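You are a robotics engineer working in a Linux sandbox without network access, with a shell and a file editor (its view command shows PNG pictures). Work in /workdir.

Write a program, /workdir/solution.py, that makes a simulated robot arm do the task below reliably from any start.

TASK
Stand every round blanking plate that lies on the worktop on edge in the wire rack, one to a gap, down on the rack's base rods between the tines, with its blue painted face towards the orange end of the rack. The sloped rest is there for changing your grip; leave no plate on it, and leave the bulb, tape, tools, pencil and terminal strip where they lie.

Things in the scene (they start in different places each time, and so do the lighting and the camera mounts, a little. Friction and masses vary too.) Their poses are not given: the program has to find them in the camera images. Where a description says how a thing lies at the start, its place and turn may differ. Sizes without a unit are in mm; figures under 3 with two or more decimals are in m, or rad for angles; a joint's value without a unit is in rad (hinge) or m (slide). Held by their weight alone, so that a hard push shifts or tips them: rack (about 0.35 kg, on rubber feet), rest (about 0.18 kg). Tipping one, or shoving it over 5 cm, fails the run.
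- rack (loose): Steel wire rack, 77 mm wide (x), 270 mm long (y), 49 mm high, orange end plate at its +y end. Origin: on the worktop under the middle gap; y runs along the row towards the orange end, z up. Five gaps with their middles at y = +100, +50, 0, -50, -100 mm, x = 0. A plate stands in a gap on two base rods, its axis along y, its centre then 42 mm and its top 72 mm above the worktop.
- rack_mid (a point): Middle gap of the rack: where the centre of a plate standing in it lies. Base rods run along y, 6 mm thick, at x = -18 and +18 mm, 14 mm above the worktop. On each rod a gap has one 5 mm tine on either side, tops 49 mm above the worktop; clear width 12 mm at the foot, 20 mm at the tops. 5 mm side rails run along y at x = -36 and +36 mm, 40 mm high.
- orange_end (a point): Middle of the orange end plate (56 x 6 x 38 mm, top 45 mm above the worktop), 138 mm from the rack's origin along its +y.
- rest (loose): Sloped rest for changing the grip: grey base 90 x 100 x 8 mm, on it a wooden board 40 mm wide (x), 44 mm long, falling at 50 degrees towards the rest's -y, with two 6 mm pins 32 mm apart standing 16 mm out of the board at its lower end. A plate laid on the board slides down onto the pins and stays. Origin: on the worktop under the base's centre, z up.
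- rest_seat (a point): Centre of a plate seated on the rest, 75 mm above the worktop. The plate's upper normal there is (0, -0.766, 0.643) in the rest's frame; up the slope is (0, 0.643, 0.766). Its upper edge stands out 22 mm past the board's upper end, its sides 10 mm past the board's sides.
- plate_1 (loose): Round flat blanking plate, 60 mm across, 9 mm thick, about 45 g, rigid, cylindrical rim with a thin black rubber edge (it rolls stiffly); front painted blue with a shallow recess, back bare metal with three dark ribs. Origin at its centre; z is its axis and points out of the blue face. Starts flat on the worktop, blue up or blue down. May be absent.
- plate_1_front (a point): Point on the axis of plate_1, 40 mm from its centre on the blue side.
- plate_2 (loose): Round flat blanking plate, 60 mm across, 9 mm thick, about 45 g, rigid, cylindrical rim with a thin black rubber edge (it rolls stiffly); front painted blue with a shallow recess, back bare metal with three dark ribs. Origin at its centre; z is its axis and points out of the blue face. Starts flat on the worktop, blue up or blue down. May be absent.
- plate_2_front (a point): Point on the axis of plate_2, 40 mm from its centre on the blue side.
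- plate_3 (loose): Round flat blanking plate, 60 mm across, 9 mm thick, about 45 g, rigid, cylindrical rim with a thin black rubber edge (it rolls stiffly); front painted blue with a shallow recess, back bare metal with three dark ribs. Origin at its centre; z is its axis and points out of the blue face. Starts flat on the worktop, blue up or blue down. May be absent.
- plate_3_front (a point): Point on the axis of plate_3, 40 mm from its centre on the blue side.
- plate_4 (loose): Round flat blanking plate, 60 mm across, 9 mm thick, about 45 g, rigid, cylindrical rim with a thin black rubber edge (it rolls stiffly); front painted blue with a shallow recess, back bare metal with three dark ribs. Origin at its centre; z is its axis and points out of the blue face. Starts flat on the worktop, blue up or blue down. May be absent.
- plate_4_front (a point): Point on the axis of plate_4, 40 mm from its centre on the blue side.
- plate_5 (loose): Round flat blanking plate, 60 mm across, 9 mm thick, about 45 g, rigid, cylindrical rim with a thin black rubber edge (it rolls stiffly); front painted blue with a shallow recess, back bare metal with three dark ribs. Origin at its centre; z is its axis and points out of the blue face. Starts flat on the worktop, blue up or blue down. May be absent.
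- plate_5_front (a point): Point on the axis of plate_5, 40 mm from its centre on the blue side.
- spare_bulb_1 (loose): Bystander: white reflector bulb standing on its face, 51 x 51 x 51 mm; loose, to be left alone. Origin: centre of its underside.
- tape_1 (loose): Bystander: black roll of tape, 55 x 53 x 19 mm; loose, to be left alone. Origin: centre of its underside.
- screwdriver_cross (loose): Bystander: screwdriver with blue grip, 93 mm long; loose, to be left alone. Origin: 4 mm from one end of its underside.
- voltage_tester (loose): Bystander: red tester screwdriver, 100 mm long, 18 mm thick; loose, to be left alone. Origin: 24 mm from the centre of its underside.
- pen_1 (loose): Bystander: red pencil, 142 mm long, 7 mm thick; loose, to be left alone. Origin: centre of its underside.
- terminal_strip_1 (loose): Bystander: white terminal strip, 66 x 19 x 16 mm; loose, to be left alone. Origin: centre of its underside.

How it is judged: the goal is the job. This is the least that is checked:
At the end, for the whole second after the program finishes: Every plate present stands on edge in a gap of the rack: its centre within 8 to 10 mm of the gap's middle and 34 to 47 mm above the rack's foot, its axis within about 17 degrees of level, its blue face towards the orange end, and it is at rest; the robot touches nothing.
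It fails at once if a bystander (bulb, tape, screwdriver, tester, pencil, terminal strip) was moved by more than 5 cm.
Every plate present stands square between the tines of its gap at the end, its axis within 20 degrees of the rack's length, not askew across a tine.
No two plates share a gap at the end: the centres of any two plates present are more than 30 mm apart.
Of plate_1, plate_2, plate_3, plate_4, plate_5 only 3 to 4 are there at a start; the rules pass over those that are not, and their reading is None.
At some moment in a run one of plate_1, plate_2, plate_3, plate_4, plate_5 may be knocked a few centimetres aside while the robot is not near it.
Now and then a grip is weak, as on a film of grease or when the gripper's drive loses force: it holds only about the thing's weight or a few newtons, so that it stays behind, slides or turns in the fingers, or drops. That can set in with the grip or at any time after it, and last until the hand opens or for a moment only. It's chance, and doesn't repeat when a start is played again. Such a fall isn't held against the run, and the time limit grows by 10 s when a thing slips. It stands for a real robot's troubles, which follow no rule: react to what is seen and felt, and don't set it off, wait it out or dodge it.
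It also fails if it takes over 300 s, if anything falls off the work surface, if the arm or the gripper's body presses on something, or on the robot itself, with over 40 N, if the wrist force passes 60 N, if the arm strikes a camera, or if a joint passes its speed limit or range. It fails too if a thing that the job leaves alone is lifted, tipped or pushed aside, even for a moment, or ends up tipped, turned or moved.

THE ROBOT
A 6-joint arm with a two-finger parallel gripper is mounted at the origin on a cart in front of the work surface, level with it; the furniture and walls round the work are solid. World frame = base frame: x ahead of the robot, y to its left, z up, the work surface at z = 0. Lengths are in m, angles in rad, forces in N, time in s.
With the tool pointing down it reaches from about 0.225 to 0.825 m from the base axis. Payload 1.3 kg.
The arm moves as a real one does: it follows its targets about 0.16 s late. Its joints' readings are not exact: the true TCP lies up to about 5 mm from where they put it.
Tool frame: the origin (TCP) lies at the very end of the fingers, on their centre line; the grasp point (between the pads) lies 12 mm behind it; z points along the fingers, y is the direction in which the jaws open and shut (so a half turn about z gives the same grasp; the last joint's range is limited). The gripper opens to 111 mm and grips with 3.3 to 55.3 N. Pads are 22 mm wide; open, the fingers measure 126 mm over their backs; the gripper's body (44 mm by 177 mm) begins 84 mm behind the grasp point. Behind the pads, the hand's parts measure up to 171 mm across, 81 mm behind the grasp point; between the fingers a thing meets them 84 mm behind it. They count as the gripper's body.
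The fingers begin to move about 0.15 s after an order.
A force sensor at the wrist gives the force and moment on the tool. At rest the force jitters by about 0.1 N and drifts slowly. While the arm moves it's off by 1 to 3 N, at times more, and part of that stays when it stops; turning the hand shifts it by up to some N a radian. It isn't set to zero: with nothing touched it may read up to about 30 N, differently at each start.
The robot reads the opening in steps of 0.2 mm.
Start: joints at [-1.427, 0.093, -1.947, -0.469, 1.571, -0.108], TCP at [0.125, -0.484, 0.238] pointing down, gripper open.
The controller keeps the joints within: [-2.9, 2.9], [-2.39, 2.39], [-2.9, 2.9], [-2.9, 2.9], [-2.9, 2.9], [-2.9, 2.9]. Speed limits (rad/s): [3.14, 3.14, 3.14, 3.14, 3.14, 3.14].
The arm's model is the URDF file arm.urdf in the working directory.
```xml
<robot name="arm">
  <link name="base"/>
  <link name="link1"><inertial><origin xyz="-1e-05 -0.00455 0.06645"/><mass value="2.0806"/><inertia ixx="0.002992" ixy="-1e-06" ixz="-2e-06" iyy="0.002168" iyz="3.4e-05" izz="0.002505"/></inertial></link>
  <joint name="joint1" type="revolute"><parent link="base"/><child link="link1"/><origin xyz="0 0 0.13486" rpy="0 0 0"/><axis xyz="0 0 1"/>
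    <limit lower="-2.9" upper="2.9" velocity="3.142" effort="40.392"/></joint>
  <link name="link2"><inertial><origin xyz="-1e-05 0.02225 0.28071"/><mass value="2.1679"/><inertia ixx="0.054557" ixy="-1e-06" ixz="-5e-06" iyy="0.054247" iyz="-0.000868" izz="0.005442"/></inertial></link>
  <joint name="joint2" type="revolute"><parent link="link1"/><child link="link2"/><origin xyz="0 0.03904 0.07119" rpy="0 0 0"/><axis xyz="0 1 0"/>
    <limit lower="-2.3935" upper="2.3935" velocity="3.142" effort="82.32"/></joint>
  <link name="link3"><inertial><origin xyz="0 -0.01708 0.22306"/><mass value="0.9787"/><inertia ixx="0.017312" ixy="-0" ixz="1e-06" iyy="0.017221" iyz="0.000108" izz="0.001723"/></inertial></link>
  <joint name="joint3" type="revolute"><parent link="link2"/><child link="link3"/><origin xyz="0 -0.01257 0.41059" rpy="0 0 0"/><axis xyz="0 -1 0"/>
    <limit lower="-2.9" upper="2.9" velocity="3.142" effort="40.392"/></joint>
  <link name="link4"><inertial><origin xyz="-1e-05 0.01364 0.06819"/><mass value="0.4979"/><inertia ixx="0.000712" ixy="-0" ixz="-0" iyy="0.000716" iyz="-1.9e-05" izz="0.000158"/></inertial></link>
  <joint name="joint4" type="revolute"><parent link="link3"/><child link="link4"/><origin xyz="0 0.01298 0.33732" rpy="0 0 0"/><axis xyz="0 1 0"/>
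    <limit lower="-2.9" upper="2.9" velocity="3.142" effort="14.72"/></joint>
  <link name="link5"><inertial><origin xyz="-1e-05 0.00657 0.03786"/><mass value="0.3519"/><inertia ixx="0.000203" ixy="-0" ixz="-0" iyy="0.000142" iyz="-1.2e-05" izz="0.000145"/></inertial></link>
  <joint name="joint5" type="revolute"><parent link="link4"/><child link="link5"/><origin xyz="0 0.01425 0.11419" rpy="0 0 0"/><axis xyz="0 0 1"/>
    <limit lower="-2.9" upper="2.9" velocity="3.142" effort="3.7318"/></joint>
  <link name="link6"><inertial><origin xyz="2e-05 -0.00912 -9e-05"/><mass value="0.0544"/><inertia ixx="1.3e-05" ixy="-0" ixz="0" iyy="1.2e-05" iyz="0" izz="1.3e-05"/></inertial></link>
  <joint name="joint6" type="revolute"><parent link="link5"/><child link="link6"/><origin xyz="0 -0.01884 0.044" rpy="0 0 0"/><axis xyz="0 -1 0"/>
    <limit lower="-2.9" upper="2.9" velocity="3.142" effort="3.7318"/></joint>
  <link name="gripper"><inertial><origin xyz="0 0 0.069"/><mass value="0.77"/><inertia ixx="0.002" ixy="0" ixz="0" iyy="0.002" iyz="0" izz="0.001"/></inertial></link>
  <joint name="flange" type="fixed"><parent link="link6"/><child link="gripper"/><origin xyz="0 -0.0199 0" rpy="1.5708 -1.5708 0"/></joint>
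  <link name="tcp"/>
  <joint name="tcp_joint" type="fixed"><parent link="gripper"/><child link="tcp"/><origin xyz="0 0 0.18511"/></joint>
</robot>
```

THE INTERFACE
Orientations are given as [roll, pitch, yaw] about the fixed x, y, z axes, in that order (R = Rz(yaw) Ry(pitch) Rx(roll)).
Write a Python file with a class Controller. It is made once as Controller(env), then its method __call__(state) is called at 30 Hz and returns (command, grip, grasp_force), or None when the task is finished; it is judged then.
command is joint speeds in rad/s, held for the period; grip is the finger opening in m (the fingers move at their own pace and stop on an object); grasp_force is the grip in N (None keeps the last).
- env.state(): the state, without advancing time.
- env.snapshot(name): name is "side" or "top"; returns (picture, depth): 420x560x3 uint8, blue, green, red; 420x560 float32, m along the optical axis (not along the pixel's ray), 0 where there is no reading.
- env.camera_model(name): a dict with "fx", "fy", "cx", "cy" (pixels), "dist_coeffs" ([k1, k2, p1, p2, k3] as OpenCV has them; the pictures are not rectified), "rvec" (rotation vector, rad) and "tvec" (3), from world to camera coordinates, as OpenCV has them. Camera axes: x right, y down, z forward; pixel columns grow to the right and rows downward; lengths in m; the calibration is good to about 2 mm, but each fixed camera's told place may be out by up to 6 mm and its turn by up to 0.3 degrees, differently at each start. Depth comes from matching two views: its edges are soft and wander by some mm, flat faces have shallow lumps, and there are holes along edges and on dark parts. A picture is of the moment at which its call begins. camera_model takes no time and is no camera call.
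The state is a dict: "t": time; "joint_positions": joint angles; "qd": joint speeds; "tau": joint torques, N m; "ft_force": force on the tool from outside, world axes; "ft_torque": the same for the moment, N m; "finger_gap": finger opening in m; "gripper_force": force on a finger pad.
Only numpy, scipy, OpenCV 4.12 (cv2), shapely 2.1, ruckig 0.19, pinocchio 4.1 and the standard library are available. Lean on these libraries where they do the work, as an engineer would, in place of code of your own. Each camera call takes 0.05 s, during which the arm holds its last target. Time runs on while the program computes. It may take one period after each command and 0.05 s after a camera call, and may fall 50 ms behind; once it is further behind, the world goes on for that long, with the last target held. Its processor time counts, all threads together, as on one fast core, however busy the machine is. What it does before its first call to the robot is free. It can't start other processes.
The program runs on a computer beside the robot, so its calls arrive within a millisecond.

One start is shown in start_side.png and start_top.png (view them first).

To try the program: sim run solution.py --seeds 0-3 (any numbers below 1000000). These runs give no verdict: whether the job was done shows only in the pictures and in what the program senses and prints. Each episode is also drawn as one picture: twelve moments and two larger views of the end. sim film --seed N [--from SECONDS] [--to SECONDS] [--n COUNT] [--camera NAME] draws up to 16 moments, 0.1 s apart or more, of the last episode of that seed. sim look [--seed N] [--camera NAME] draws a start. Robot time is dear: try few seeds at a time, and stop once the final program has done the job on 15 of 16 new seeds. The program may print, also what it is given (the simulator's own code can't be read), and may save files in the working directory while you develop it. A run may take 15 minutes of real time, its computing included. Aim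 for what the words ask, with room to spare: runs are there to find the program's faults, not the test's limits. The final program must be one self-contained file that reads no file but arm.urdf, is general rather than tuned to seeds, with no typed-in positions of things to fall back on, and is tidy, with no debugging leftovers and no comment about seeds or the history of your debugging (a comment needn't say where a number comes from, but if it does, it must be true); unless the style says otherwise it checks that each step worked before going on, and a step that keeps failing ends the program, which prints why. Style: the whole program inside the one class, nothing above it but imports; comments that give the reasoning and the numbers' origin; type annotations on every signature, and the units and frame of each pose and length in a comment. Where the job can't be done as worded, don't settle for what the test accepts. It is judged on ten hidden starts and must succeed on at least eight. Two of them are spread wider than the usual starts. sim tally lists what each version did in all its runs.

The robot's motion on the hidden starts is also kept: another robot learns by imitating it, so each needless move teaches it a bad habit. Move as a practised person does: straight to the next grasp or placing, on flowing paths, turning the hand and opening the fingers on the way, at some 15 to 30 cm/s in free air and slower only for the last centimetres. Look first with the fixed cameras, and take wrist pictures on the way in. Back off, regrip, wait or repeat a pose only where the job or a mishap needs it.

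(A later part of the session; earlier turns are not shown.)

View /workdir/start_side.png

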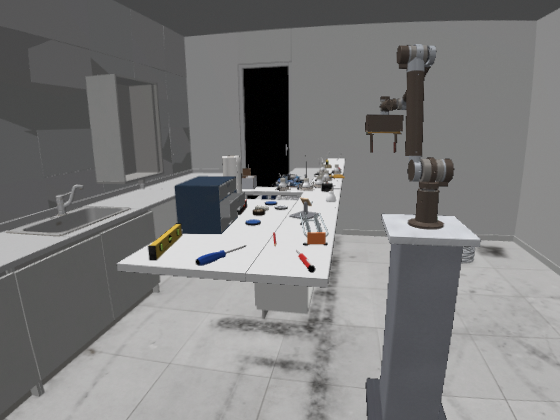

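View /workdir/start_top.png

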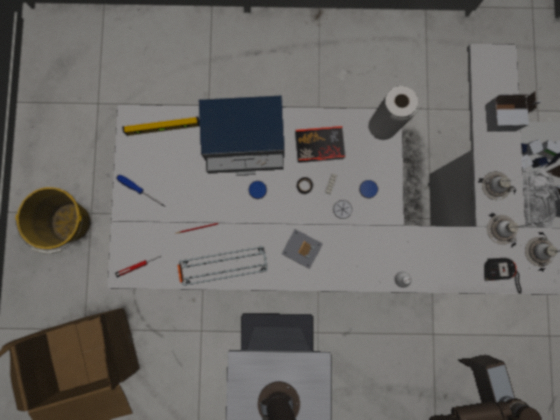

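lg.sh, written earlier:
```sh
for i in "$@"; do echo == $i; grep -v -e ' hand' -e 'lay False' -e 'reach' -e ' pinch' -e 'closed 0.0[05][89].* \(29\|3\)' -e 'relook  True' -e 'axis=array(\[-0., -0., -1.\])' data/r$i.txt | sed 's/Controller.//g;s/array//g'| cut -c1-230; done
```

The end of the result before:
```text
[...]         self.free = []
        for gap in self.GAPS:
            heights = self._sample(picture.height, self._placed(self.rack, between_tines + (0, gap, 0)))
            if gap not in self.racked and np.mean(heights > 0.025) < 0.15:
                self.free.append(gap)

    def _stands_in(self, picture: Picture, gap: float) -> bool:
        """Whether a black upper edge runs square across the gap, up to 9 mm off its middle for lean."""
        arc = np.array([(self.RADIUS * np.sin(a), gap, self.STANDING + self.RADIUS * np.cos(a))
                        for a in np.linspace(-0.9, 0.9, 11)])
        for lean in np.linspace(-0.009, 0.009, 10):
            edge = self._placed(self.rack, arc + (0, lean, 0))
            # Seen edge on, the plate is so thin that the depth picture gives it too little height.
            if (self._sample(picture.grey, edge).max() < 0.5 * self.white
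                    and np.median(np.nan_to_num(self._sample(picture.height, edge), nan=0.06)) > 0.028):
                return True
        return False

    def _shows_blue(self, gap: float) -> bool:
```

```bash
cd /workdir && sed -n 296,356p src.py; echo ......; sed -n '/def _shows_blue/,$p' src.py; cat off.py; cat final1.txt | grep -A14 2006 | head -60
```

```text
    def _lay(self, by_rim: bool, reach: float) -> Generator[None, None, Plate]:
        """Lays the held plate on the rest and returns it as seen there. `reach` is as in _pick."""
        seat = self._placed(self.rest, self.SEAT)
        normal, slope = self._turned(self.rest, self.SEAT_NORMAL), self._turned(self.rest, self.SEAT_SLOPE)
        axis, jaw = self._plan_lay(seat, normal, by_rim)

        def over(lift: float, up_slope: float) -> np.ndarray:
            """Hand pose with the plate this far off the seat (m), along its normal and up the slope."""
            return self._aim(seat + lift * normal + up_slope * slope - reach * axis, axis, jaw)

        # Come in over the 16 mm pins. The rest is light, so let go 2.5 mm off the board and 4 mm
        # above the pins rather than press on either.
        yield from self._until(0.45)
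        self._go(over(0.04, 0.015 if by_rim else 0.03), bow=0.01 * self.UP)
        yield from self._until(0.3)
        self._go(over(0.014, 0.006), 0.12)
        yield from self._until(0.1)
        yield from self._feel(over(0.0025, 0.004), 0.03, 2.5)
        picture = yield from self._release(0.078 if by_rim else self.PINCH_OPEN)
        if by_rim:
            self._check_rack(picture)
        self._go(over(0.035, 0.004) if by_rim else over(0.0025, 0.04), 0.12)
        yield from self._until(0.05)
        seated = self._seated_plate(self._look())
        if seated is None:
            raise self.Mishap("the plate did not settle on the rest")
        return seated

    def _pinch(self, plate: Plate, pinch: Pinch) -> Iterator[None]:
        """Lifts a seated plate off the rest by its upper edge."""
        jaw = pinch.sign * (plate.normal if plate.blue_up else -plate.normal)

        def at(reach: float, lift: float = 0.001) -> np.ndarray:
            """Hand pose `reach` (m) from the plate's centre and `lift` (m) along its normal. The
            1 mm makes the closing fingers raise the plate off the board, not press on the rest."""
            return self._aim(plate.centre + reach * pinch.out + lift * plate.normal, -pinch.out, jaw)

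        # Unless the hand is there already, a bow carries the turning fingers round the plate's edge.
        self.opening = self.PINCH_OPEN
        before = at(0.05)
        self._go(before, bow=0.015 * (plate.normal + pinch.out) * (np.linalg.norm((before - self.goal)[:3]) > 0.03))
        yield from self._until(0.2)
        self._go(at(0.032), 0.1)
        yield from self._until(0.1)
        if (yield from self._feel(at(pinch.reach), 0.04)):
            raise self.Mishap("the fingers met something on their way over the plate's edge")
        # 45 mm up the slope brings the plate's lower edge past the board's upper end.
        clear = at(pinch.reach + 0.045, 0.012)
        yield from self._grasp(self.THICK, clear)
        self._go(clear)
        yield from self._until(0.3)

    def _stand(self, pinch: Pinch) -> Generator[None, None, bool]:
        """Stands the pinched plate in a gap. Returns False, still holding it, if it does not go in."""
        jaw = pinch.sign * self._turned(self.rack, np.array([0.0, 1.0, 0.0]))

        def over(height: float) -> np.ndarray:
            """Hand pose with the plate's centre this high (m) over the worktop at the gap."""
            return self._aim(self._placed(self.rack, np.array([0.0, pinch.gap, height + pinch.reach])), -self.UP, jaw)

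        # At 120 mm the plate clears those in the rack by 18 mm; at 73 mm it reaches the tines' tops.
......
    def _shows_blue(self, gap: float) -> bool:
        """Whether the side camera sees that the plate in a gap has its blue face to the orange end."""
        colour, depth = self.env.snapshot("side")
        eye, rays = self._rays(self.env.camera_model("side"))
        x, y, z = self._local(self.rack, (eye + rays * depth[..., None])[self._is_blue(colour)]).T
        count = np.sum((abs(x) < 0.035) & (abs(y - gap) < 0.018) & (z > 0.04) & (z < 0.085))
        self.dbg('blue', gap, count)  # DBG
        return bool(self._local(self.rack, eye)[1] > 0.3 and count > 15)

    def _racked_discs(self) -> list[tuple[np.ndarray, np.ndarray]]:
        """Centre (m) and normal of each racked plate, world."""
        normal = self._turned(self.rack, np.array([0.0, 1.0, 0.0]))
        return [(self._placed(self.rack, np.array([0.0, gap, self.STANDING])), normal) for gap in self.racked]

    def _disc_mask(self, discs: list[tuple[np.ndarray, np.ndarray]], margin: int) -> np.ndarray:
        """The pixels within `margin` of these plates (centre in m and normal, world)."""
        mask = np.zeros(self.rays.shape[:2], np.uint8)
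        for centre, normal in discs:
            rims = np.array([self._circles(centre + side * self.THICK / 2 * normal, normal, (self.RADIUS,))
                             for side in (-1, 1)])
            cv2.fillConvexPoly(mask, cv2.convexHull(np.int32(self._project(rims).reshape(-1, 2) + 0.5)), 1)
        return ndimage.binary_dilation(mask, iterations=margin)

    def _rack_score(self, picture: Picture) -> Callable[[np.ndarray], float]:
        """Scores a ground pose by dark lines on rails, rods and tines, and orange on the end plate."""
        dark = np.minimum(cv2.morphologyEx(picture.grey, cv2.MORPH_BLACKHAT, np.ones((7, 7))), 90)
        orange = np.maximum(picture.colour[..., 2] - picture.colour[..., 0], 0)
        # m, rack frame
        wires = np.array([(side * x, y, z) for side in (-1, 1) for x, z in ((0.036, 0.040), (0.018, 0.014))
                          for y in np.linspace(-0.11, 0.11, 23)]
                         + [(x, gap + side * y, z) for x in (-0.018, 0.018) for gap in self.GAPS for side in (-1, 1)
                            for y, z in ((0.0095, 0.024), (0.0115, 0.040))])
        end = np.array([(x, 0.138, 0.040) for x in np.linspace(-0.026, 0.026, 12)])
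        return lambda pose: (self._sample(dark, self._placed(pose, wires)).mean()
                             + 0.15 * self._sample(orange, self._placed(pose, end)).mean())

    def _rest_score(self, picture: Picture) -> Callable[[np.ndarray], float]:
        """Scores a ground pose by the contrast across the base's outline. The base can have the
        worktop's own shade, so the wooden board's outline and the four dark screws count too."""
        warm = picture.colour[..., 2] - picture.colour[..., 0]
        dark = cv2.morphologyEx(picture.grey, cv2.MORPH_BLACKHAT, np.ones((7, 7)))
        # m, rest frame, 2 mm inside and outside each outline; board and screws measured in pictures
        base, board = [], []
        for d in (-0.002, 0.002):
            base.append([point for side in (-1, 1) for t in np.linspace(-0.9, 0.9, 16)
                         for point in ((side * (0.045 + d), t * 0.050, 0.006), (t * 0.045, side * (0.050 + d), 0.006))])
            board.append([point for t in np.linspace(-1, 1, 4) for point in (
                (0.012 * t, 0.0093 + d, 0.074), (0.006 * t, -0.0215 - d, 0.045),
                *((side * (0.020 + d), -0.005 + 0.007 * t, 0.063 + 0.008 * t) for side in (-1, 1)))])
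        base, board = np.array(base), np.array(board)
        screws = np.array(list(itertools.product((-0.036, 0.036), (-0.040, 0.040), (0.008,))))

        def score(pose: np.ndarray) -> float:
            return (np.sqrt(abs(np.diff(self._sample(picture.grey, self._placed(pose, base)), axis=0))).mean()
                    - 0.06 * np.diff(self._sample(warm, self._placed(pose, board)), axis=0).mean()
                    + 0.06 * np.minimum(self._sample(dark, self._placed(pose, screws)), 40).mean())

        return score

    @staticmethod
    def _best_pose(score: Callable[[np.ndarray], float], guesses: list[np.ndarray]) -> tuple[np.ndarray, float]:
        """Refines the best of the guessed ground poses; returns it and its score."""
        start = max(guesses, key=score)
        simplex = np.vstack([start, start + np.diag([0.002, 0.002, 0.02])])
        found = optimize.minimize(lambda pose: -score(pose), start, method="Nelder-Mead",
                                  options=dict(initial_simplex=simplex, xatol=2e-4, fatol=1.0, maxfev=120))
        return found.x, -found.fun

    def _refit(self, score: Callable[[np.ndarray], float], pose: np.ndarray, first_match: float) -> np.ndarray:
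        """The ground pose of a thing that may have been nudged; the old one if it is too much hidden."""
        guesses = [pose]
        if score(pose) < 0.7 * first_match:
            steps = np.linspace(-1, 1, 7)
            guesses += [pose + np.multiply(step, (0.012, 0.012, 0.1)) for step in itertools.product(steps, repeat=3)]
        new, match = self._best_pose(score, guesses)
        self.dbg('refit', (new - pose).round(4), round(match / first_match, 2), len(guesses))  # DBG
        return new if match > 0.8 * first_match else pose

    # ------------------------------------------------------------------ pictures and frames

    def _look(self, frames: int = 1) -> Picture:
        """A top camera picture, averaged over several frames against the depth's 4 mm of noise."""
        joints = np.array(self.env.state()["joint_positions"])
        colours, depths = map(np.float32, zip(*(self.env.snapshot("top") for _ in range(frames))))
        colour = colours.mean(0)
        depth = depths.sum(0) / np.maximum((depths > 0).sum(0), 1)
        height = np.where(depth > 0, self.eye[2] + self.rays[..., 2] * depth - self.depth_bias, np.nan)
        return self.Picture(colour, cv2.transform(colour, np.full((1, 3), 1 / 3)), height, joints)

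    @staticmethod
    def _is_blue(colour: np.ndarray) -> np.ndarray:
        """Bare metal has up to 1.1 times as much blue as red; the paint has far more, even in shade."""
        return colour[..., 0] > 1.35 * colour[..., 2] + 4

    @staticmethod
    def _lens(camera: dict) -> tuple[np.ndarray, np.ndarray]:
        """OpenCV's camera matrix and distortion."""
        matrix = np.array([[camera["fx"], 0, camera["cx"]], [0, camera["fy"], camera["cy"]], [0, 0, 1.0]])
        return matrix, np.array(camera["dist_coeffs"], float)

    def _rays(self, camera: dict) -> tuple[np.ndarray, np.ndarray]:
        """A camera's place (m, world) and each pixel's ray (world, per m of depth)."""
        rotation = cv2.Rodrigues(np.array(camera["rvec"], float))[0]
        pixels = np.dstack(np.meshgrid(np.arange(560.0), np.arange(420.0)))
        flat = cv2.undistortPoints(pixels.reshape(-1, 1, 2), *self._lens(camera)).reshape(pixels.shape)
        return -rotation.T @ camera["tvec"], np.dstack([flat, np.ones(flat.shape[:2])]) @ rotation

    def _project(self, points: np.ndarray) -> np.ndarray:
        """Top camera pixels (column, row) of points (m, world)."""
        pixels, _ = cv2.projectPoints(points.reshape(-1, 3), self.camera["rvec"], self.camera["tvec"],
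                                      *self._lens(self.camera))
        return pixels.reshape(*points.shape[:-1], 2)

    def _sample(self, image: np.ndarray, points: np.ndarray) -> np.ndarray:
        """A top camera image's values at points (m, world)."""
        pixels = self._project(points)
        return ndimage.map_coordinates(image, [pixels[..., 1], pixels[..., 0]], order=1, mode="nearest")

    def _plane(self, normal: np.ndarray) -> tuple[np.ndarray, np.ndarray]:
        """The level and the uphill direction in the plane with this normal (world)."""
        level = self._unit(np.cross(self.UP, normal)) if normal[2] < 0.99999 else np.array([1.0, 0.0, 0.0])
        return level, np.cross(normal, level)

    def _circles(self, centre: np.ndarray, normal: np.ndarray, radii: Sequence[float]) -> np.ndarray:
        """36 points (m, world) on each circle of the given radii (m) about an axis."""
        level, slope = self._plane(normal)
        angles = np.linspace(0, 2 * np.pi, 36, endpoint=False)[:, None]
        return centre + np.multiply.outer(radii, np.cos(angles) * level + np.sin(angles) * slope)

    @staticmethod
    def _turned(pose: np.ndarray, local: np.ndarray) -> np.ndarray:
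        """Directions in a ground pose's frame, in the world."""
        c, s = np.cos(pose[2]), np.sin(pose[2])
        return local @ np.array([[c, s, 0], [-s, c, 0], [0, 0, 1]])

    def _placed(self, pose: np.ndarray, local: np.ndarray) -> np.ndarray:
        """Points (m) in a ground pose's frame, in the world."""
        return self._turned(pose, local) + [pose[0], pose[1], 0]

    def _local(self, pose: np.ndarray, points: np.ndarray) -> np.ndarray:
        """World points (m) in a ground pose's frame."""
        return self._turned(-pose, points - [pose[0], pose[1], 0])

    @staticmethod
    def _unit(vector: np.ndarray) -> np.ndarray:
        return vector / np.linalg.norm(vector)
import sys,time;from lib import *
from src import Controller
np.set_printoptions(precision=4,suppress=True,linewidth=200)
class Env:
    def __init__(s,d):s.d=d;s.k=-1
    def state(s):return s.d['state']
    def camera_model(s,n):return s.d[n+'_cam']
    def snapshot(s,n):s.k+=1;return s.d[n][s.k%4]
def pic(c,st,frames):
    e=c.env;c.env=Env(dict(state=st,top=(frames*4)[:4]));p=c._look(len(frames));c.env=e;return p
def replay(i):
    d=run(i)
    pics=[p for p in d['pics'] if p[1]=='top'];side=[p[3] for p in d['pics'] if p[1]=='side']
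    c=Controller(Env(dict(state=pics[0][2],top=[p[3] for p in pics[:4]],top_cam=d['top_cam'],side_cam=d['side_cam'],side=side[-1:]*4)));c._survey()
    d['top']=pics
    return d,c,[(t,st['t'],pic(c,st,[f])) for t,n,st,f in pics[4:]]
seed 2006: ran (85.3 s, 12.22 s of it while the program computed)
  peaks (forces smoothed over 0.04 s; joint_speed as a share of its limit): {'wrist_N': 9.33, 'joint_speed': 0.66}
  printed:
    39.0 s: the plate did not settle on the rest
    50.5 s: the plate did not settle on the rest
    61.7 s: the plate did not settle on the rest
    73.6 s: the grip feels weak; gripping again
    78.0 s: the plate did not settle on the rest
    stopped: the steps keep failing, with 1 plates left
seed 2007: ran (50.14 s, 0.74 s of it while the program computed)
  peaks (forces smoothed over 0.04 s; joint_speed as a share of its limit): {'wrist_N': 4.29, 'joint_speed': 0.66}
  printed:
    done: 3 plates stand in the rack
seed 2000 drawn, picture: /workdir/pics/film_63_2000.png
seed 2001 drawn, picture: /workdir/pics/film_63_2001.png
--
seed 2006 drawn, picture: /workdir/pics/film_63_2006.png
seed 2007 drawn, picture: /workdir/pics/film_63_2007.png
8 run
```

View /workdir/pics/film_63_2006.png

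```bash
cd /workdir && sh lg.sh 22 | grep -E "refit|seated|stand|rest|pinch"; grep -h refit data/r*.txt | awk '{$1="";print}' | head -0; for i in 10 11 12 13 14 15 16 17 18 19 20 21; do echo == $i; sh lg.sh $i | grep -E "refit|seated" | cut -c1-90| head -16; done
```

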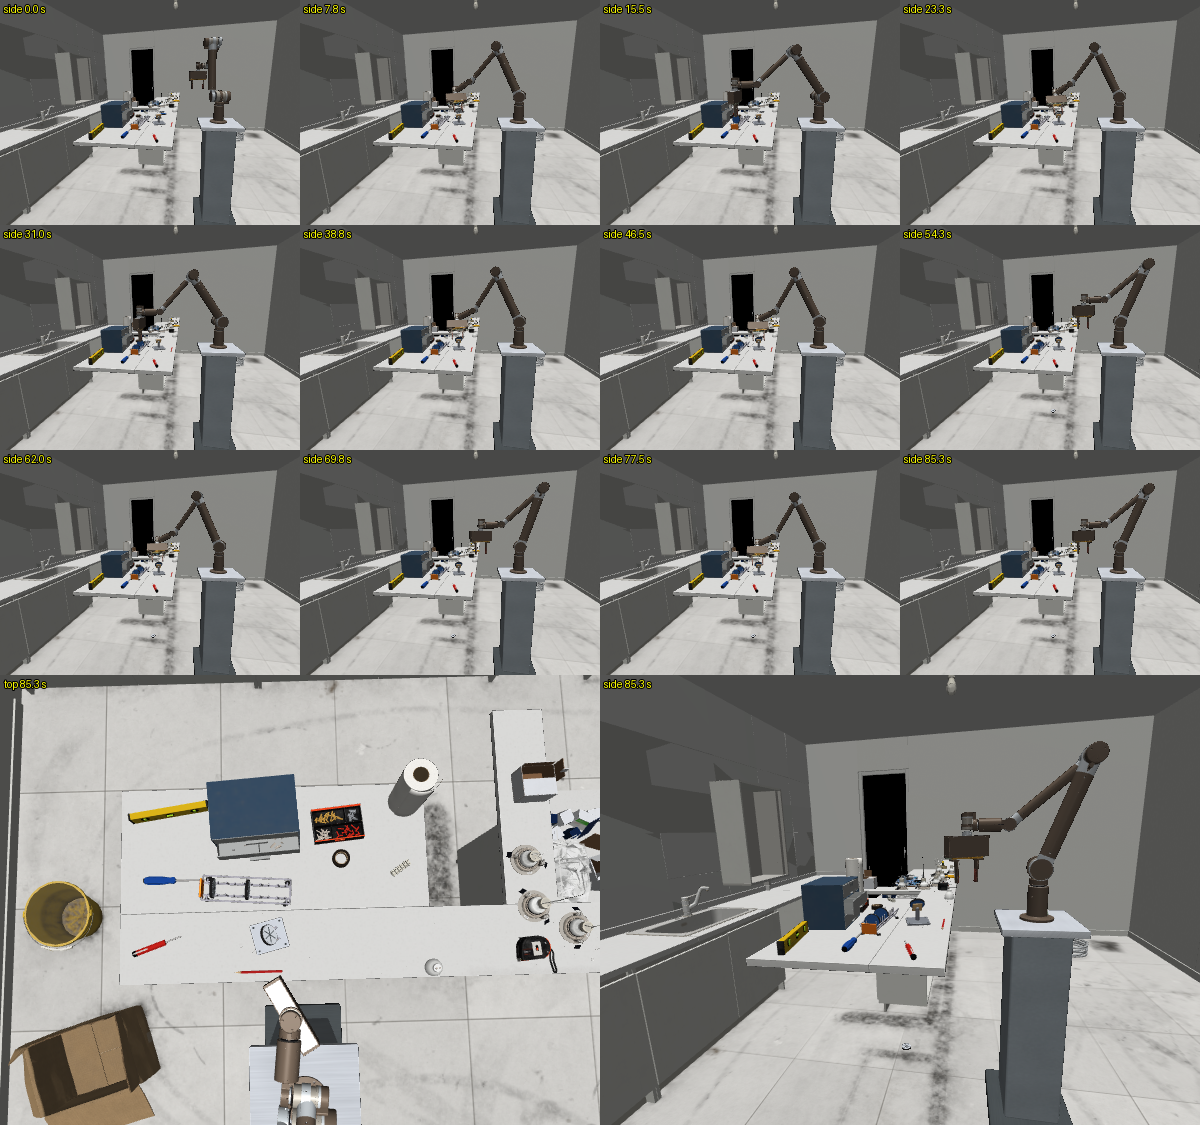

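```text
0.00 rest [0.4798 0.0848 0.32  ] 5.667685508728027 rack [ 0.615   0.1508 -0.0739] 40.43204116821289
8.29 refit [0.0001 0.0001 0.0007] 1.01 1
8.82 seated [0.001  0.0021] -1156.8
15.97 stand 0.006
16.23 refit [ 0.     -0.0004 -0.0119] 1.02 1
23.01 refit [ 0.0001 -0.0001 -0.0008] 1.02 1
23.54 seated [0.0006 0.0025] -1185.95
30.89 stand 0.0
31.14 refit [0.0001 0.0006 0.0215] 0.87 1
38.06 refit [ 0.     -0.0003 -0.0002] 1.03 1
38.59 seated [-0.0014  0.0032] -773.53
44.88 stand 0.003
45.12 refit [-0.0003 -0.0005 -0.0009] 0.87 1
53.24 refit [ 0.0002 -0.0002  0.0024] 1.06 1
53.77 seated [0.0008 0.001 ] -829.9
60.19 stand 0.0
60.44 refit [ 0.0005  0.004  -0.0009] 0.73 344
62.94 refit [ 0.0001  0.0003 -0.0142] 1.0 1
62.94 refit [0.0001 0.0003 0.0002] 1.09 1
62.94 seated [ 0.0623 -0.114 ] 0.0
== 10
8.01 refit [ 0.      0.     -0.0006] 1.04 1
8.54 seated [0.0013 0.0036] -1386.94
17.24 refit [0.0026 0.0012 0.0079] 1.0 1
17.24 refit [-0.0002 -0.0001  0.0019] 1.0 1
17.24 seated [-0.0129 -0.1268] 0.0
29.42 seated [-0.0014  0.0045] -784.81
36.47 refit [-0.     -0.0003 -0.    ] 1.02 1
36.47 refit [ 0.0004 -0.0002  0.0041] 1.01 1
36.47 seated [ 0.0145 -0.1108] 0.0
44.23 refit [ 0.      0.0001 -0.0002] 1.04 1
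44.76 seated [-0.0034 -0.0017] -843.76
53.34 refit [-0.0003  0.0039 -0.0144] 1.03 1
53.34 refit [-0.0002 -0.0002 -0.0012] 1.03 1
53.34 seated [ 0.0145 -0.1108] 0.0
62.10 refit [-0.     -0.      0.0001] 1.05 1
62.63 seated [-0.003  -0.0051] -909.77
== 11
7.90 refit [-0.      0.      0.0001] 1.02 1
8.43 seated [-0.0005 -0.0005] -1289.53
17.38 refit [-0.0004 -0.0004  0.0165] 1.0 1
17.38 refit [-0.     -0.      0.0003] 0.98 1
17.38 seated [ 0.0399 -0.1035] 0.0
25.41 refit [-0.     -0.      0.0004] 1.0 1
25.94 seated [-0.0005  0.0008] -1343.1
34.14 refit [-0.      0.0001 -0.0114] 1.0 1
34.14 refit [-0.0001 -0.0001 -0.0005] 1.01 1
34.14 seated [ 0.045 -0.09 ] 0.0
44.26 seated [-0.0002  0.0034] -821.44
51.84 refit [-0.0005 -0.0003 -0.0061] 1.01 1
51.84 refit [ 0.0017  0.0004 -0.0116] 0.95 1
51.84 seated [ 0.0534 -0.0765] 0.0
60.93 refit [-0.      0.0002  0.0023] 0.93 1
61.47 seated [0.0006 0.0016] -1279.38
== 12
7.79 refit [-0.0001  0.0001  0.0001] 1.03 1
8.32 seated [ 0.0004 -0.0007] -1255.68
16.19 refit [-0.0001 -0.0001  0.003 ] 1.0 1
16.19 refit [ 0.      0.0004 -0.0002] 0.88 1
16.19 seated [ 0.055  -0.1433] 0.0
25.62 refit [-0.     -0.0004  0.0003] 1.03 1
26.15 seated [ 0.0003 -0.0009] -602.01
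36.22 refit [ 0.0001  0.0001 -0.0036] 1.0 1
36.22 refit [-0.0001 -0.      0.0004] 0.99 1
36.22 seated [ 0.055  -0.1433] 0.0
43.82 refit [-0.     -0.      0.0006] 1.02 1
44.35 seated [ 0.0006 -0.0013] -1289.8
52.85 refit [-0.0001 -0.0001  0.0023] 1.0 1
52.85 refit [ 0.0003  0.0001 -0.0018] 0.93 1
52.85 seated [ 0.055  -0.1433] 0.0
63.49 seated [0.    0.003] -1216.37
== 13
8.96 refit [0. 0. 0.] 1.04 1
9.49 seated [ 0.0006 -0.0008] -1284.6
16.96 refit [-0.0004 -0.0001 -0.0058] 1.0 1
16.96 refit [-0.0001 -0.0001 -0.0015] 0.96 1
16.96 seated [ 0.0145 -0.1108] 0.0
27.28 seated [0.0005 0.0027] -1015.1
34.77 refit [ 0.     -0.      0.0016] 1.0 1
34.77 refit [0.0017 0.0008 0.0058] 0.93 1
34.77 seated [ 0.0145 -0.1108] 0.0
44.89 seated [0.0002 0.0007] -787.38
53.81 refit [-0.0005 -0.0006 -0.0045] 1.0 1
53.81 refit [-0.0034 -0.0015  0.0041] 0.96 1
53.81 seated [-0.0238 -0.1204] 0.0
61.42 refit [ 0.     -0.      0.0001] 1.0 1
61.96 seated [ 0.001  -0.0012] -1247.59
70.29 refit [-0.      0.0001 -0.0014] 1.01 1
== 14
9.78 refit [0.0006 0.0033 0.0042] 0.63 344
9.78 refit [ 0.      0.     -0.0001] 1.0 1
9.78 seated [0.0006 0.0046] -1090.64
17.41 refit [0.0007 0.0032 0.0012] 1.02 1
24.23 refit [ 0.     -0.0002 -0.0012] 1.01 1
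24.76 seated [ 0.0003 -0.0001] -1107.47
32.42 refit [-0.0002 -0.     -0.0015] 1.02 1
41.49 refit [0.0002 0.0002 0.0067] 0.91 1
41.49 refit [0. 0. 0.] 0.96 1
41.49 seated [ 0.0554 -0.0686] -207.27
50.88 refit [-0.     -0.      0.0008] 1.01 1
51.41 seated [ 0.0019 -0.0007] -1073.17
58.91 refit [ 0.0001 -0.0003 -0.0072] 1.02 1
66.22 refit [-0.     -0.0003  0.0006] 1.01 1
66.76 seated [-0.0011 -0.0021] -706.18
74.09 refit [0.0002 0.     0.0001] 1.01 1
== 15
9.38 refit [-0.0001 -0.0001 -0.0047] 1.0 1
9.38 refit [-0.     -0.      0.0002] 1.0 1
9.38 seated [ 0.0145 -0.1108] 0.0
17.69 refit [0. 0. 0.] 1.05 1
18.23 seated [ 0.    -0.003] -1026.69
27.24 refit [0.     0.0001 0.0033] 1.0 1
27.24 refit [ 0.0001 -0.      0.0001] 1.0 1
27.24 seated [ 0.0623 -0.114 ] 0.0
34.95 refit [ 0.      0.     -0.0003] 1.05 1
35.48 seated [ 0.0011 -0.0023] -1007.31
41.98 refit [0.0001 0.     0.0008] 1.0 1
41.98 refit [0. 0. 0.] 1.0 1
41.98 seated [ 0.0145 -0.1108] 0.0
47.87 refit [-0.      0.     -0.0003] 1.04 1
48.40 seated [ 0.0011 -0.0028] -1131.26
55.93 refit [-0.0001 -0.0001 -0.0036] 1.02 1
== 16
10.29 refit [-0.0002  0.0007  0.0038] 0.97 1
10.29 refit [ 0.      0.     -0.0005] 0.99 1
10.29 seated [ 0.0145 -0.1108] -22.73
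16.58 refit [-0.     -0.      0.0005] 1.04 1
17.12 seated [-0.0002 -0.0001] -1020.45
25.60 refit [-0.0001 -0.0002  0.003 ] 1.01 1
25.60 refit [ 0.0007 -0.0003 -0.0029] 0.99 1
25.60 seated [ 0.0268 -0.1442] 0.0
33.58 refit [-0.     -0.      0.0003] 1.02 1
34.12 seated [-0.0015  0.001 ] -1037.18
40.68 refit [ 0.     -0.0002  0.0092] 0.92 1
40.68 refit [ 0.      0.     -0.0002] 0.99 1
40.68 seated [-0.    -0.054] 698.35
50.61 refit [ 0.      0.0001 -0.0011] 1.03 1
51.14 seated [-0.0003 -0.0021] -760.8
58.14 refit [ 0.0006  0.0003 -0.0141] 1.05 1
== 17
8.57 refit [0.     0.     0.0006] 1.02 1
9.11 seated [0.0006 0.001 ] -1457.29
16.61 refit [-0.0008 -0.0001 -0.0083] 0.77 1
24.49 refit [ 0.0001 -0.0001  0.0005] 1.05 1
25.02 seated [0.0005 0.0004] -1494.51
32.56 refit [-0.0002  0.0012  0.0191] 0.93 1
38.88 refit [ 0.0001 -0.0002  0.0012] 1.07 1
39.41 seated [-0.0009 -0.002 ] -942.26
47.49 refit [ 0.0002 -0.0012 -0.0196] 1.02 1
50.06 refit [ 0.     -0.      0.0014] 1.0 1
50.06 refit [-0.0002  0.     -0.002 ] 1.08 1
50.06 seated [ 0.0623 -0.114 ] 0.0
== 18
8.86 refit [-0.     -0.0001  0.0001] 1.04 1
9.39 seated [0.0009 0.0024] -1306.92
16.73 refit [-0.0001 -0.0001  0.0026] 1.02 1
23.34 refit [-0.     -0.      0.0008] 1.07 1
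23.88 seated [ 0.0014 -0.0009] -844.01
30.88 refit [-0.0005  0.0001 -0.008 ] 1.0 1
37.59 refit [-0.     -0.0002 -0.0007] 1.11 1
38.12 seated [ 0.0023 -0.    ] -913.68
45.02 refit [0.0001 0.     0.0013] 1.01 1
46.99 refit [ 0.      0.0001 -0.0004] 0.99 1
46.99 refit [0.0001 0.0006 0.0006] 1.07 1
46.99 seated [ 0.0268 -0.1442] 0.0
== 19
7.83 refit [0.0002 0.     0.0002] 1.05 1
8.37 seated [0.0009 0.0006] -1393.41
16.07 refit [ 0.     -0.     -0.0013] 1.02 1
22.82 refit [-0.0001 -0.0001 -0.0002] 1.06 1
23.35 seated [0.0006 0.0007] -1292.1
31.02 refit [-0.0003  0.0001  0.0069] 1.04 1
38.23 refit [-0.0001 -0.0004  0.0003] 1.08 1
38.77 seated [ 0.0009 -0.0003] -943.5
45.63 refit [-0.0001 -0.0001 -0.0103] 1.03 1
53.08 refit [-0.     -0.0002  0.0004] 1.12 1
53.62 seated [ 0.0007 -0.0007] -799.95
60.35 refit [-0.0001 -0.0002  0.0047] 1.0 1
62.28 refit [-0.      0.      0.0002] 0.98 1
62.28 refit [0.     0.     0.0006] 1.08 1
62.28 seated [ 0.0536 -0.108 ] 0.0
== 20
8.37 refit [-0.0001 -0.0002 -0.001 ] 1.04 1
8.90 seated [ 0.001  -0.0023] -1134.92
16.27 refit [ 0.0001 -0.0001  0.0029] 1.01 1
24.17 refit [ 0.0001 -0.0001  0.0004] 1.04 1
24.70 seated [ 0.0016 -0.0005] -1165.41
33.25 refit [ 0.     -0.      0.0006] 1.01 1
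40.87 refit [-0.     -0.0001  0.0007] 1.06 1
41.40 seated [-0.0002 -0.0013] -1126.46
48.90 refit [-0.      0.0001 -0.0006] 1.01 1
56.92 refit [-0.     -0.0001 -0.0001] 1.07 1
57.45 seated [-0.0003 -0.0016] -814.98
64.18 refit [-0.0001  0.     -0.002 ] 1.01 1
66.05 refit [ 0.0001 -0.0001  0.0013] 1.0 1
66.05 refit [-0.      0.     -0.0005] 1.03 1
66.05 seated [ 0.0268 -0.1442] 0.0
== 21
8.88 refit [ 0.     -0.0001 -0.0002] 1.05 1
9.41 seated [-0.0009 -0.0027] -963.38
19.34 seated [0.0002 0.0006] -1092.4
25.38 refit [ 0.0001 -0.0002  0.0007] 0.99 1
33.08 refit [ 0.0002 -0.      0.0006] 0.98 1
33.08 refit [-0.     -0.      0.0005] 1.01 1
33.08 seated [ 0.0017 -0.1523] 0.0
40.02 refit [-0.      0.      0.0009] 1.06 1
40.55 seated [-0.0011 -0.0021] -914.95
48.08 refit [-0.0003 -0.0001  0.0019] 0.99 1
54.50 refit [0.    0.    0.002] 0.97 1
54.50 refit [-0.     -0.0002  0.0006] 1.03 1
54.50 seated [ 0.0017 -0.1523] 0.0
61.77 refit [-0.     -0.0001  0.0003] 1.07 1
62.30 seated [-0.0008 -0.0006] -1160.38
69.90 refit [-0.      0.0001 -0.0104] 0.97 1
```

```bash
cd /workdir && python3 -c "
import cv2,numpy as np
im=cv2.imread('pics/film_63_2006.png')
a=cv2.resize(im[850:1000,150:350],None,fx=4,fy=4,interpolation=cv2.INTER_CUBIC)
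b=cv2.resize(im[880:1080,830:980],None,fx=3,fy=3,interpolation=cv2.INTER_CUBIC)
top=np.hstack([a,b])
t=[]
for k in range(4,12):
    x,y=(k%4)*300,(k//4)*225
    t.append(cv2.resize(im[y+70:y+145,x+110:x+188],(312,300),interpolation=cv2.INTER_CUBIC))
g=np.vstack([np.hstack(t[:4]),np.hstack(t[4:])])
cv2.imwrite('pics/a.png',np.vstack([top[:,:1248],g]))
"; sh lg.sh 22
```

View /workdir/pics/a.png

```text
== 22
0.00 rest [0.4798 0.0848 0.32  ] 5.667685508728027 rack [ 0.615   0.1508 -0.0739] 40.43204116821289
0.00 plates [(([ 0.4814, -0.256 ]), True), (([ 0.5115, -0.0859]), True), (([ 0.5119, -0.3691]), False), (([ 0.6227, -0.1312]), False)]
4.33 touch True True -0.0013 -0.0009
8.29 refit [0.0001 0.0001 0.0007] 1.01 1
8.82 seated [0.001  0.0021] -1156.8
15.97 stand 0.006
16.23 refit [ 0.     -0.0004 -0.0119] 1.02 1
19.71 touch False False 0.0004 0.0016
23.01 refit [ 0.0001 -0.0001 -0.0008] 1.02 1
23.54 seated [0.0006 0.0025] -1185.95
30.89 stand 0.0
31.14 refit [0.0001 0.0006 0.0215] 0.87 1
34.59 touch False False 0.0002 0.0017
38.06 refit [ 0.     -0.0003 -0.0002] 1.03 1
38.59 seated [-0.0014  0.0032] -773.53
44.88 stand 0.003
45.12 refit [-0.0003 -0.0005 -0.0009] 0.87 1
49.08 touch False False 0.0002 0.0017
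53.24 refit [ 0.0002 -0.0002  0.0024] 1.06 1
53.77 seated [0.0008 0.001 ] -829.9
60.19 stand 0.0
60.44 refit [ 0.0005  0.004  -0.0009] 0.73 344
62.94 refit [ 0.0001  0.0003 -0.0142] 1.0 1
62.94 refit [0.0001 0.0003 0.0002] 1.09 1
62.94 seated [ 0.0623 -0.114 ] 0.0
62.94 stock [0.1, 0.05, -0.05, -0.1] [0.0] []
```

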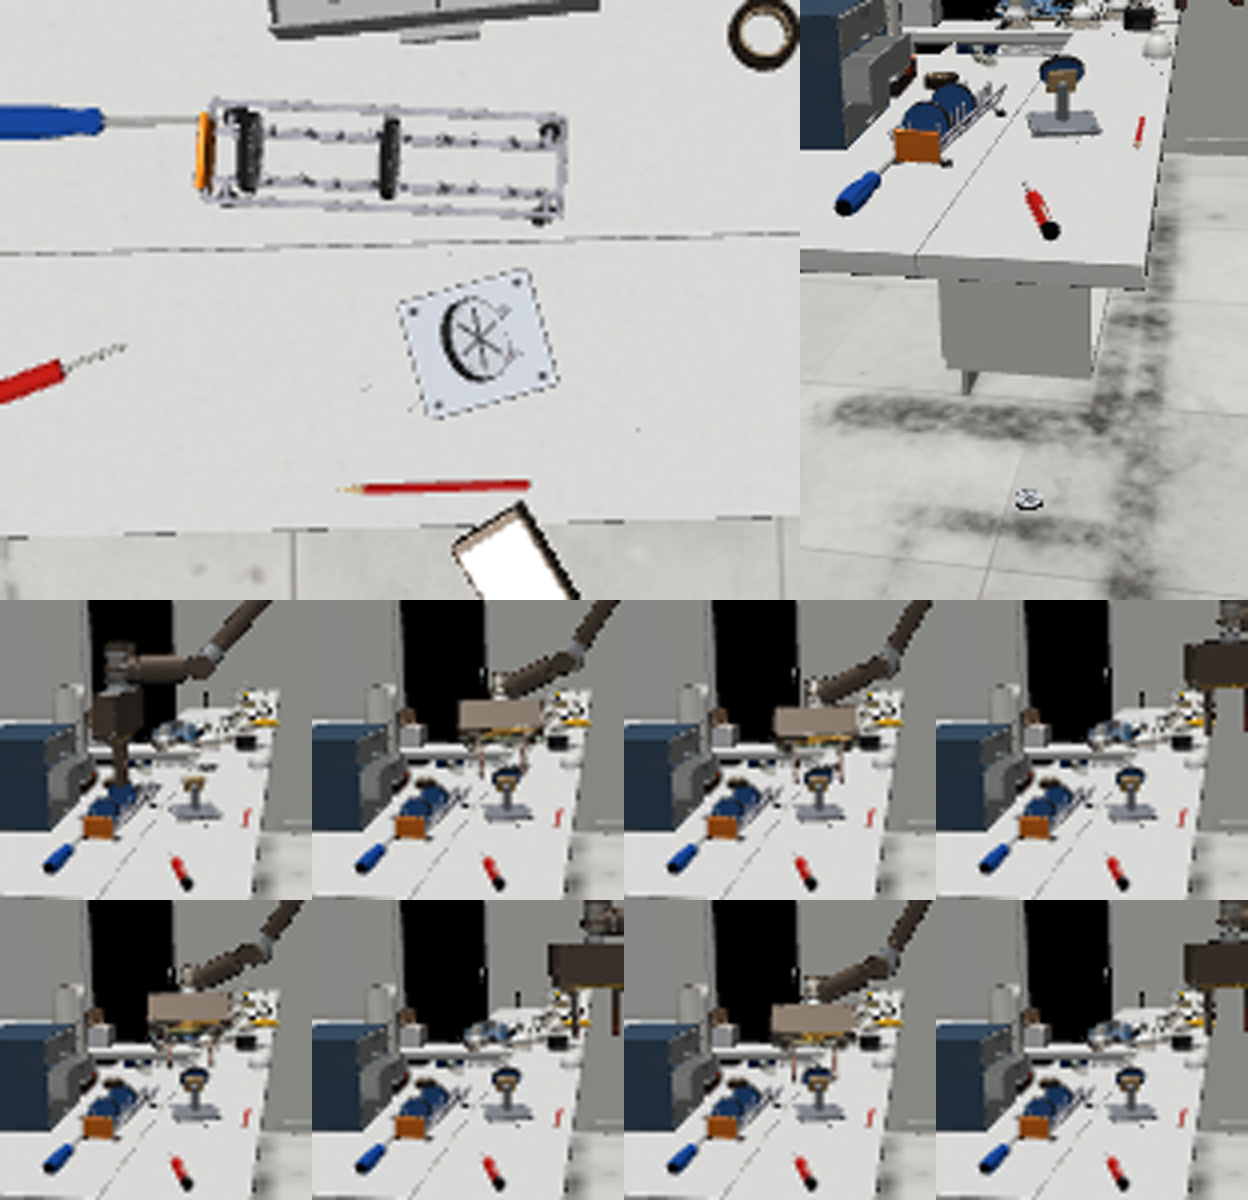

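```bash
cd /workdir && python3 -c "
import cv2,numpy as np
im=cv2.imread('pics/film_63_2006.png')
t=[]
for k in (0,3,4,5,6,7,8,9,10):
    x,y=(k%4)*300,(k//4)*225
    c=cv2.resize(im[y+88:y+140,x+128:x+184],None,fx=8,fy=8,interpolation=cv2.INTER_LANCZOS4)
    cv2.putText(c,'%.1f'%(k*7.755),(5,25),0,0.8,(0,255,255),2);t.append(c)
cv2.imwrite('pics/a.png',np.vstack([np.hstack(t[i:i+3]) for i in (0,3,6)]))
"; ls pics | grep 2006; sim film --help 2>&1 | head -20
```

View /workdir/pics/a.png

```text
film_63_2006.png
film_64_2006.png
usage: sim film [-h] [--seed SEED] [--from START] [--to STOP] [--n N]
                [--camera CAMERA]

options:
  -h, --help       show this help message and exit
  --seed SEED
  --from START
  --to STOP
  --n N
  --camera CAMERA
```

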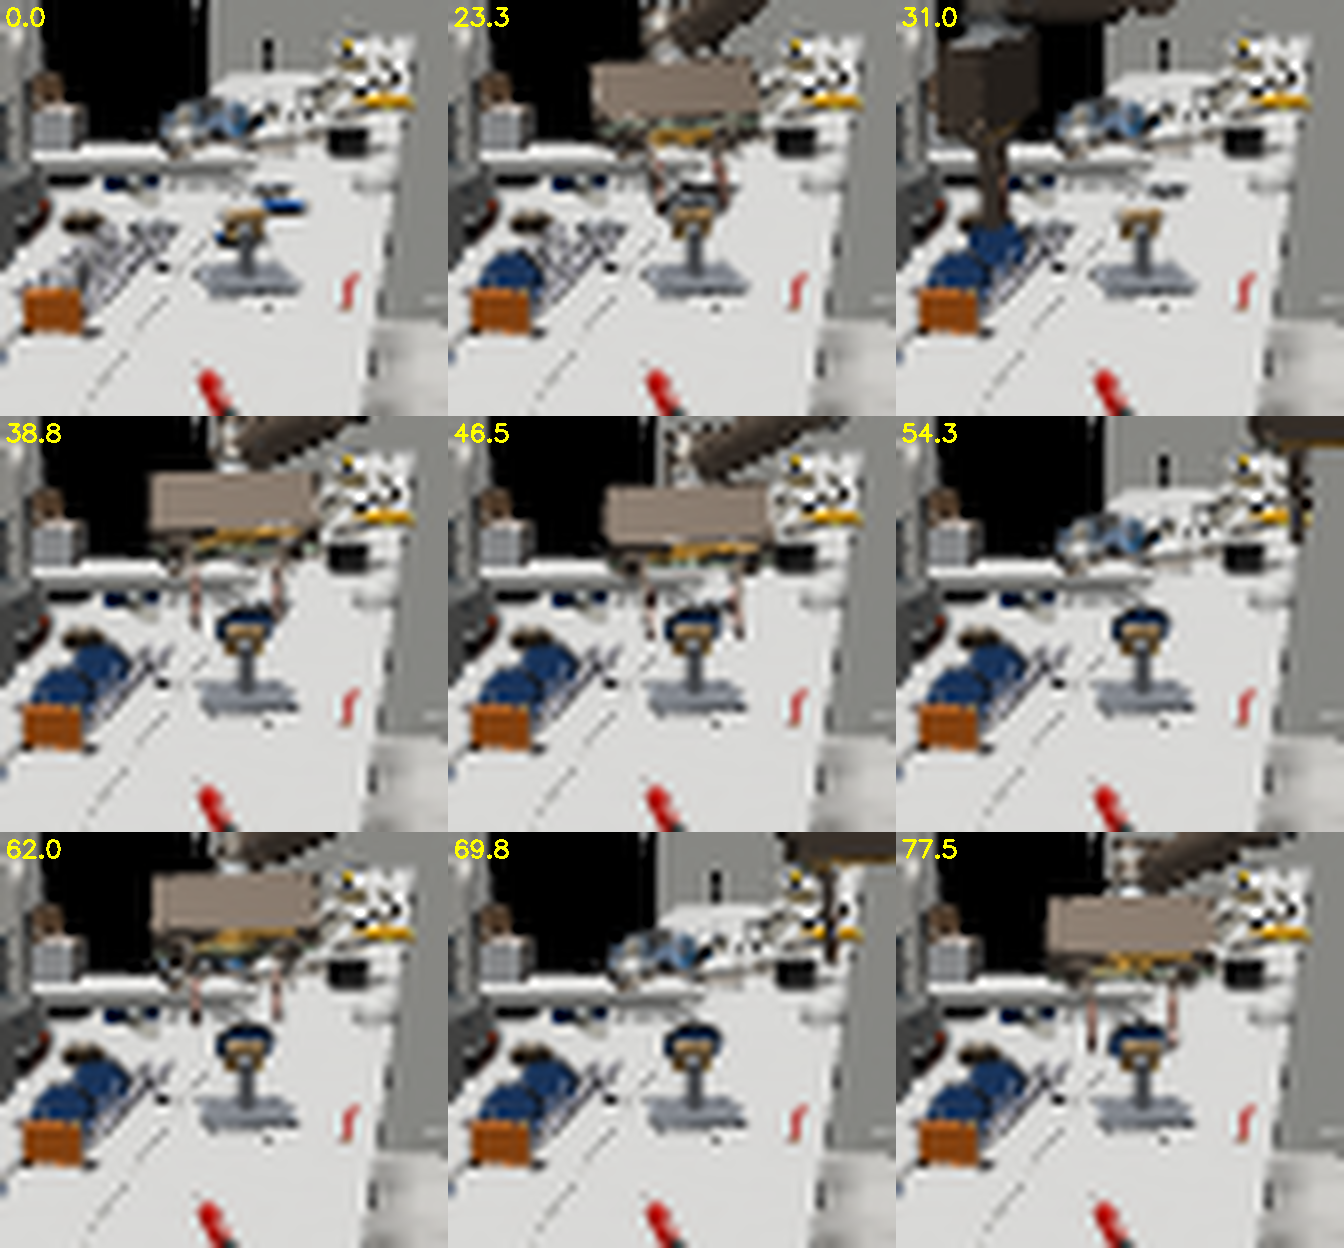

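```bash
cd /workdir && cat > t1.py <<'E'
from off import *
import cv2
d,c,P=replay(22)
eye,rays=c._rays(d['side_cam'])
r=rays[347,286]
h=c.empty.height
print('floor',np.percentile(h,[5,20,40]))
for z in(-0.7,-0.8,-0.9):print(eye+r*(z-eye[2])/r[2])
im=np.uint8(P[0][2].colour).copy()
for y in np.arange(-0.6,-0.2,0.05):
  for x in np.arange(0.4,0.7,0.05):
    u,v=c._project(np.array([x,y,0.]));im[int(v+.5),int(u+.5)]=(0,0,255)
print(c._project(np.array([0.4,-0.6,0])),c._project(np.array([0.65,-0.25,0])))
cv2.imwrite('pics/a.png',cv2.resize(im[120:320,300:500],None,fx=5,fy=5,interpolation=cv2.INTER_NEAREST))
E
python3 t1.py; grep -l KNOCK data/r*.txt; grep -h KNOCK data/r*.txt; sh lg.sh 22 >/dev/null; grep -E "hand|relook" data/r22.txt | cut -c1-100
```

View /workdir/pics/a.png

```text
floor [-0.9529 -0.9479 -0.9421]
[ 0.5723 -0.199  -0.7   ]
[ 0.5987 -0.3475 -0.8   ]
[ 0.6252 -0.4961 -0.9   ]
[469.5302 266.4033] [353.5651 190.2466]
data/r14.txt
data/r15.txt
data/r20.txt
data/r8.txt
data/r9.txt
34.86 relook KNOCK True 22.0
57.17 relook KNOCK True 23.0
35.38 relook KNOCK True 22.0
24.23 relook KNOCK True 21.0
33.55 relook KNOCK True 23.0
1.89 hand [9.7 0. ] [9.7 0. ] 0.28
1.89 relook  True 23.0
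2.81 hand [10.8  0.5] [4.4 0.2] 0.24
4.79 hand [10.9  0.3] [ 0.9 -0. ] 0.25
8.14 hand [10.   0.4] [-0.5 -0.5] 0.07
11.64 hand [8.6 2.2] [-0.7  1.3] 0.05
14.49 hand [7.6 2.2] [-1.1 -0.4] 0.18
16.07 hand [8.  2.5] [-0.7 -0. ] 0.18
17.89 hand [8.6 1.9] [-0.4  0.2] 0.24
17.89 relook  True 22.0
19.98 hand [10.3  1.4] [0.3 0.5] 0.26
22.86 hand [9.8 0.6] [-0.1 -0.5] 0.07
26.29 hand [8.3 2.6] [-0.3  0.6] 0.14
29.24 hand [7.8 2.3] [-0.5 -0.2] 0.19
30.99 hand [8.2 2.3] [-0.4 -0.2] 0.17
32.71 hand [8.8 2.2] [-0.2  0.2] 0.24
32.71 relook  True 23.0
34.86 hand [10.7  1.7] [0.4 0.3] 0.26
37.91 hand [9.8 0.4] [-0.1 -0.7] 0.07
41.41 hand [8.6 2.1] [0.2 0.4] 0.05
43.36 hand [8.3 2.1] [-0.5 -0. ] 0.25
44.98 hand [8.5 2. ] [-0.5 -0.1] 0.28
47.02 hand [9.8 1.5] [0.1 0.5] 0.25
47.02 relook  True 24.0
49.34 hand [11.6 -0.2] [ 0.7 -0.3] 0.23
53.09 hand [9.8 0.6] [-0.1 -0.4] 0.07
56.59 hand [8.5 2.2] [0.1 0.6] 0.05
58.54 hand [8.4 2.2] [-0.6  0.2] 0.24
60.29 hand [9. 2.] [-0.2  0. ] 0.23
```

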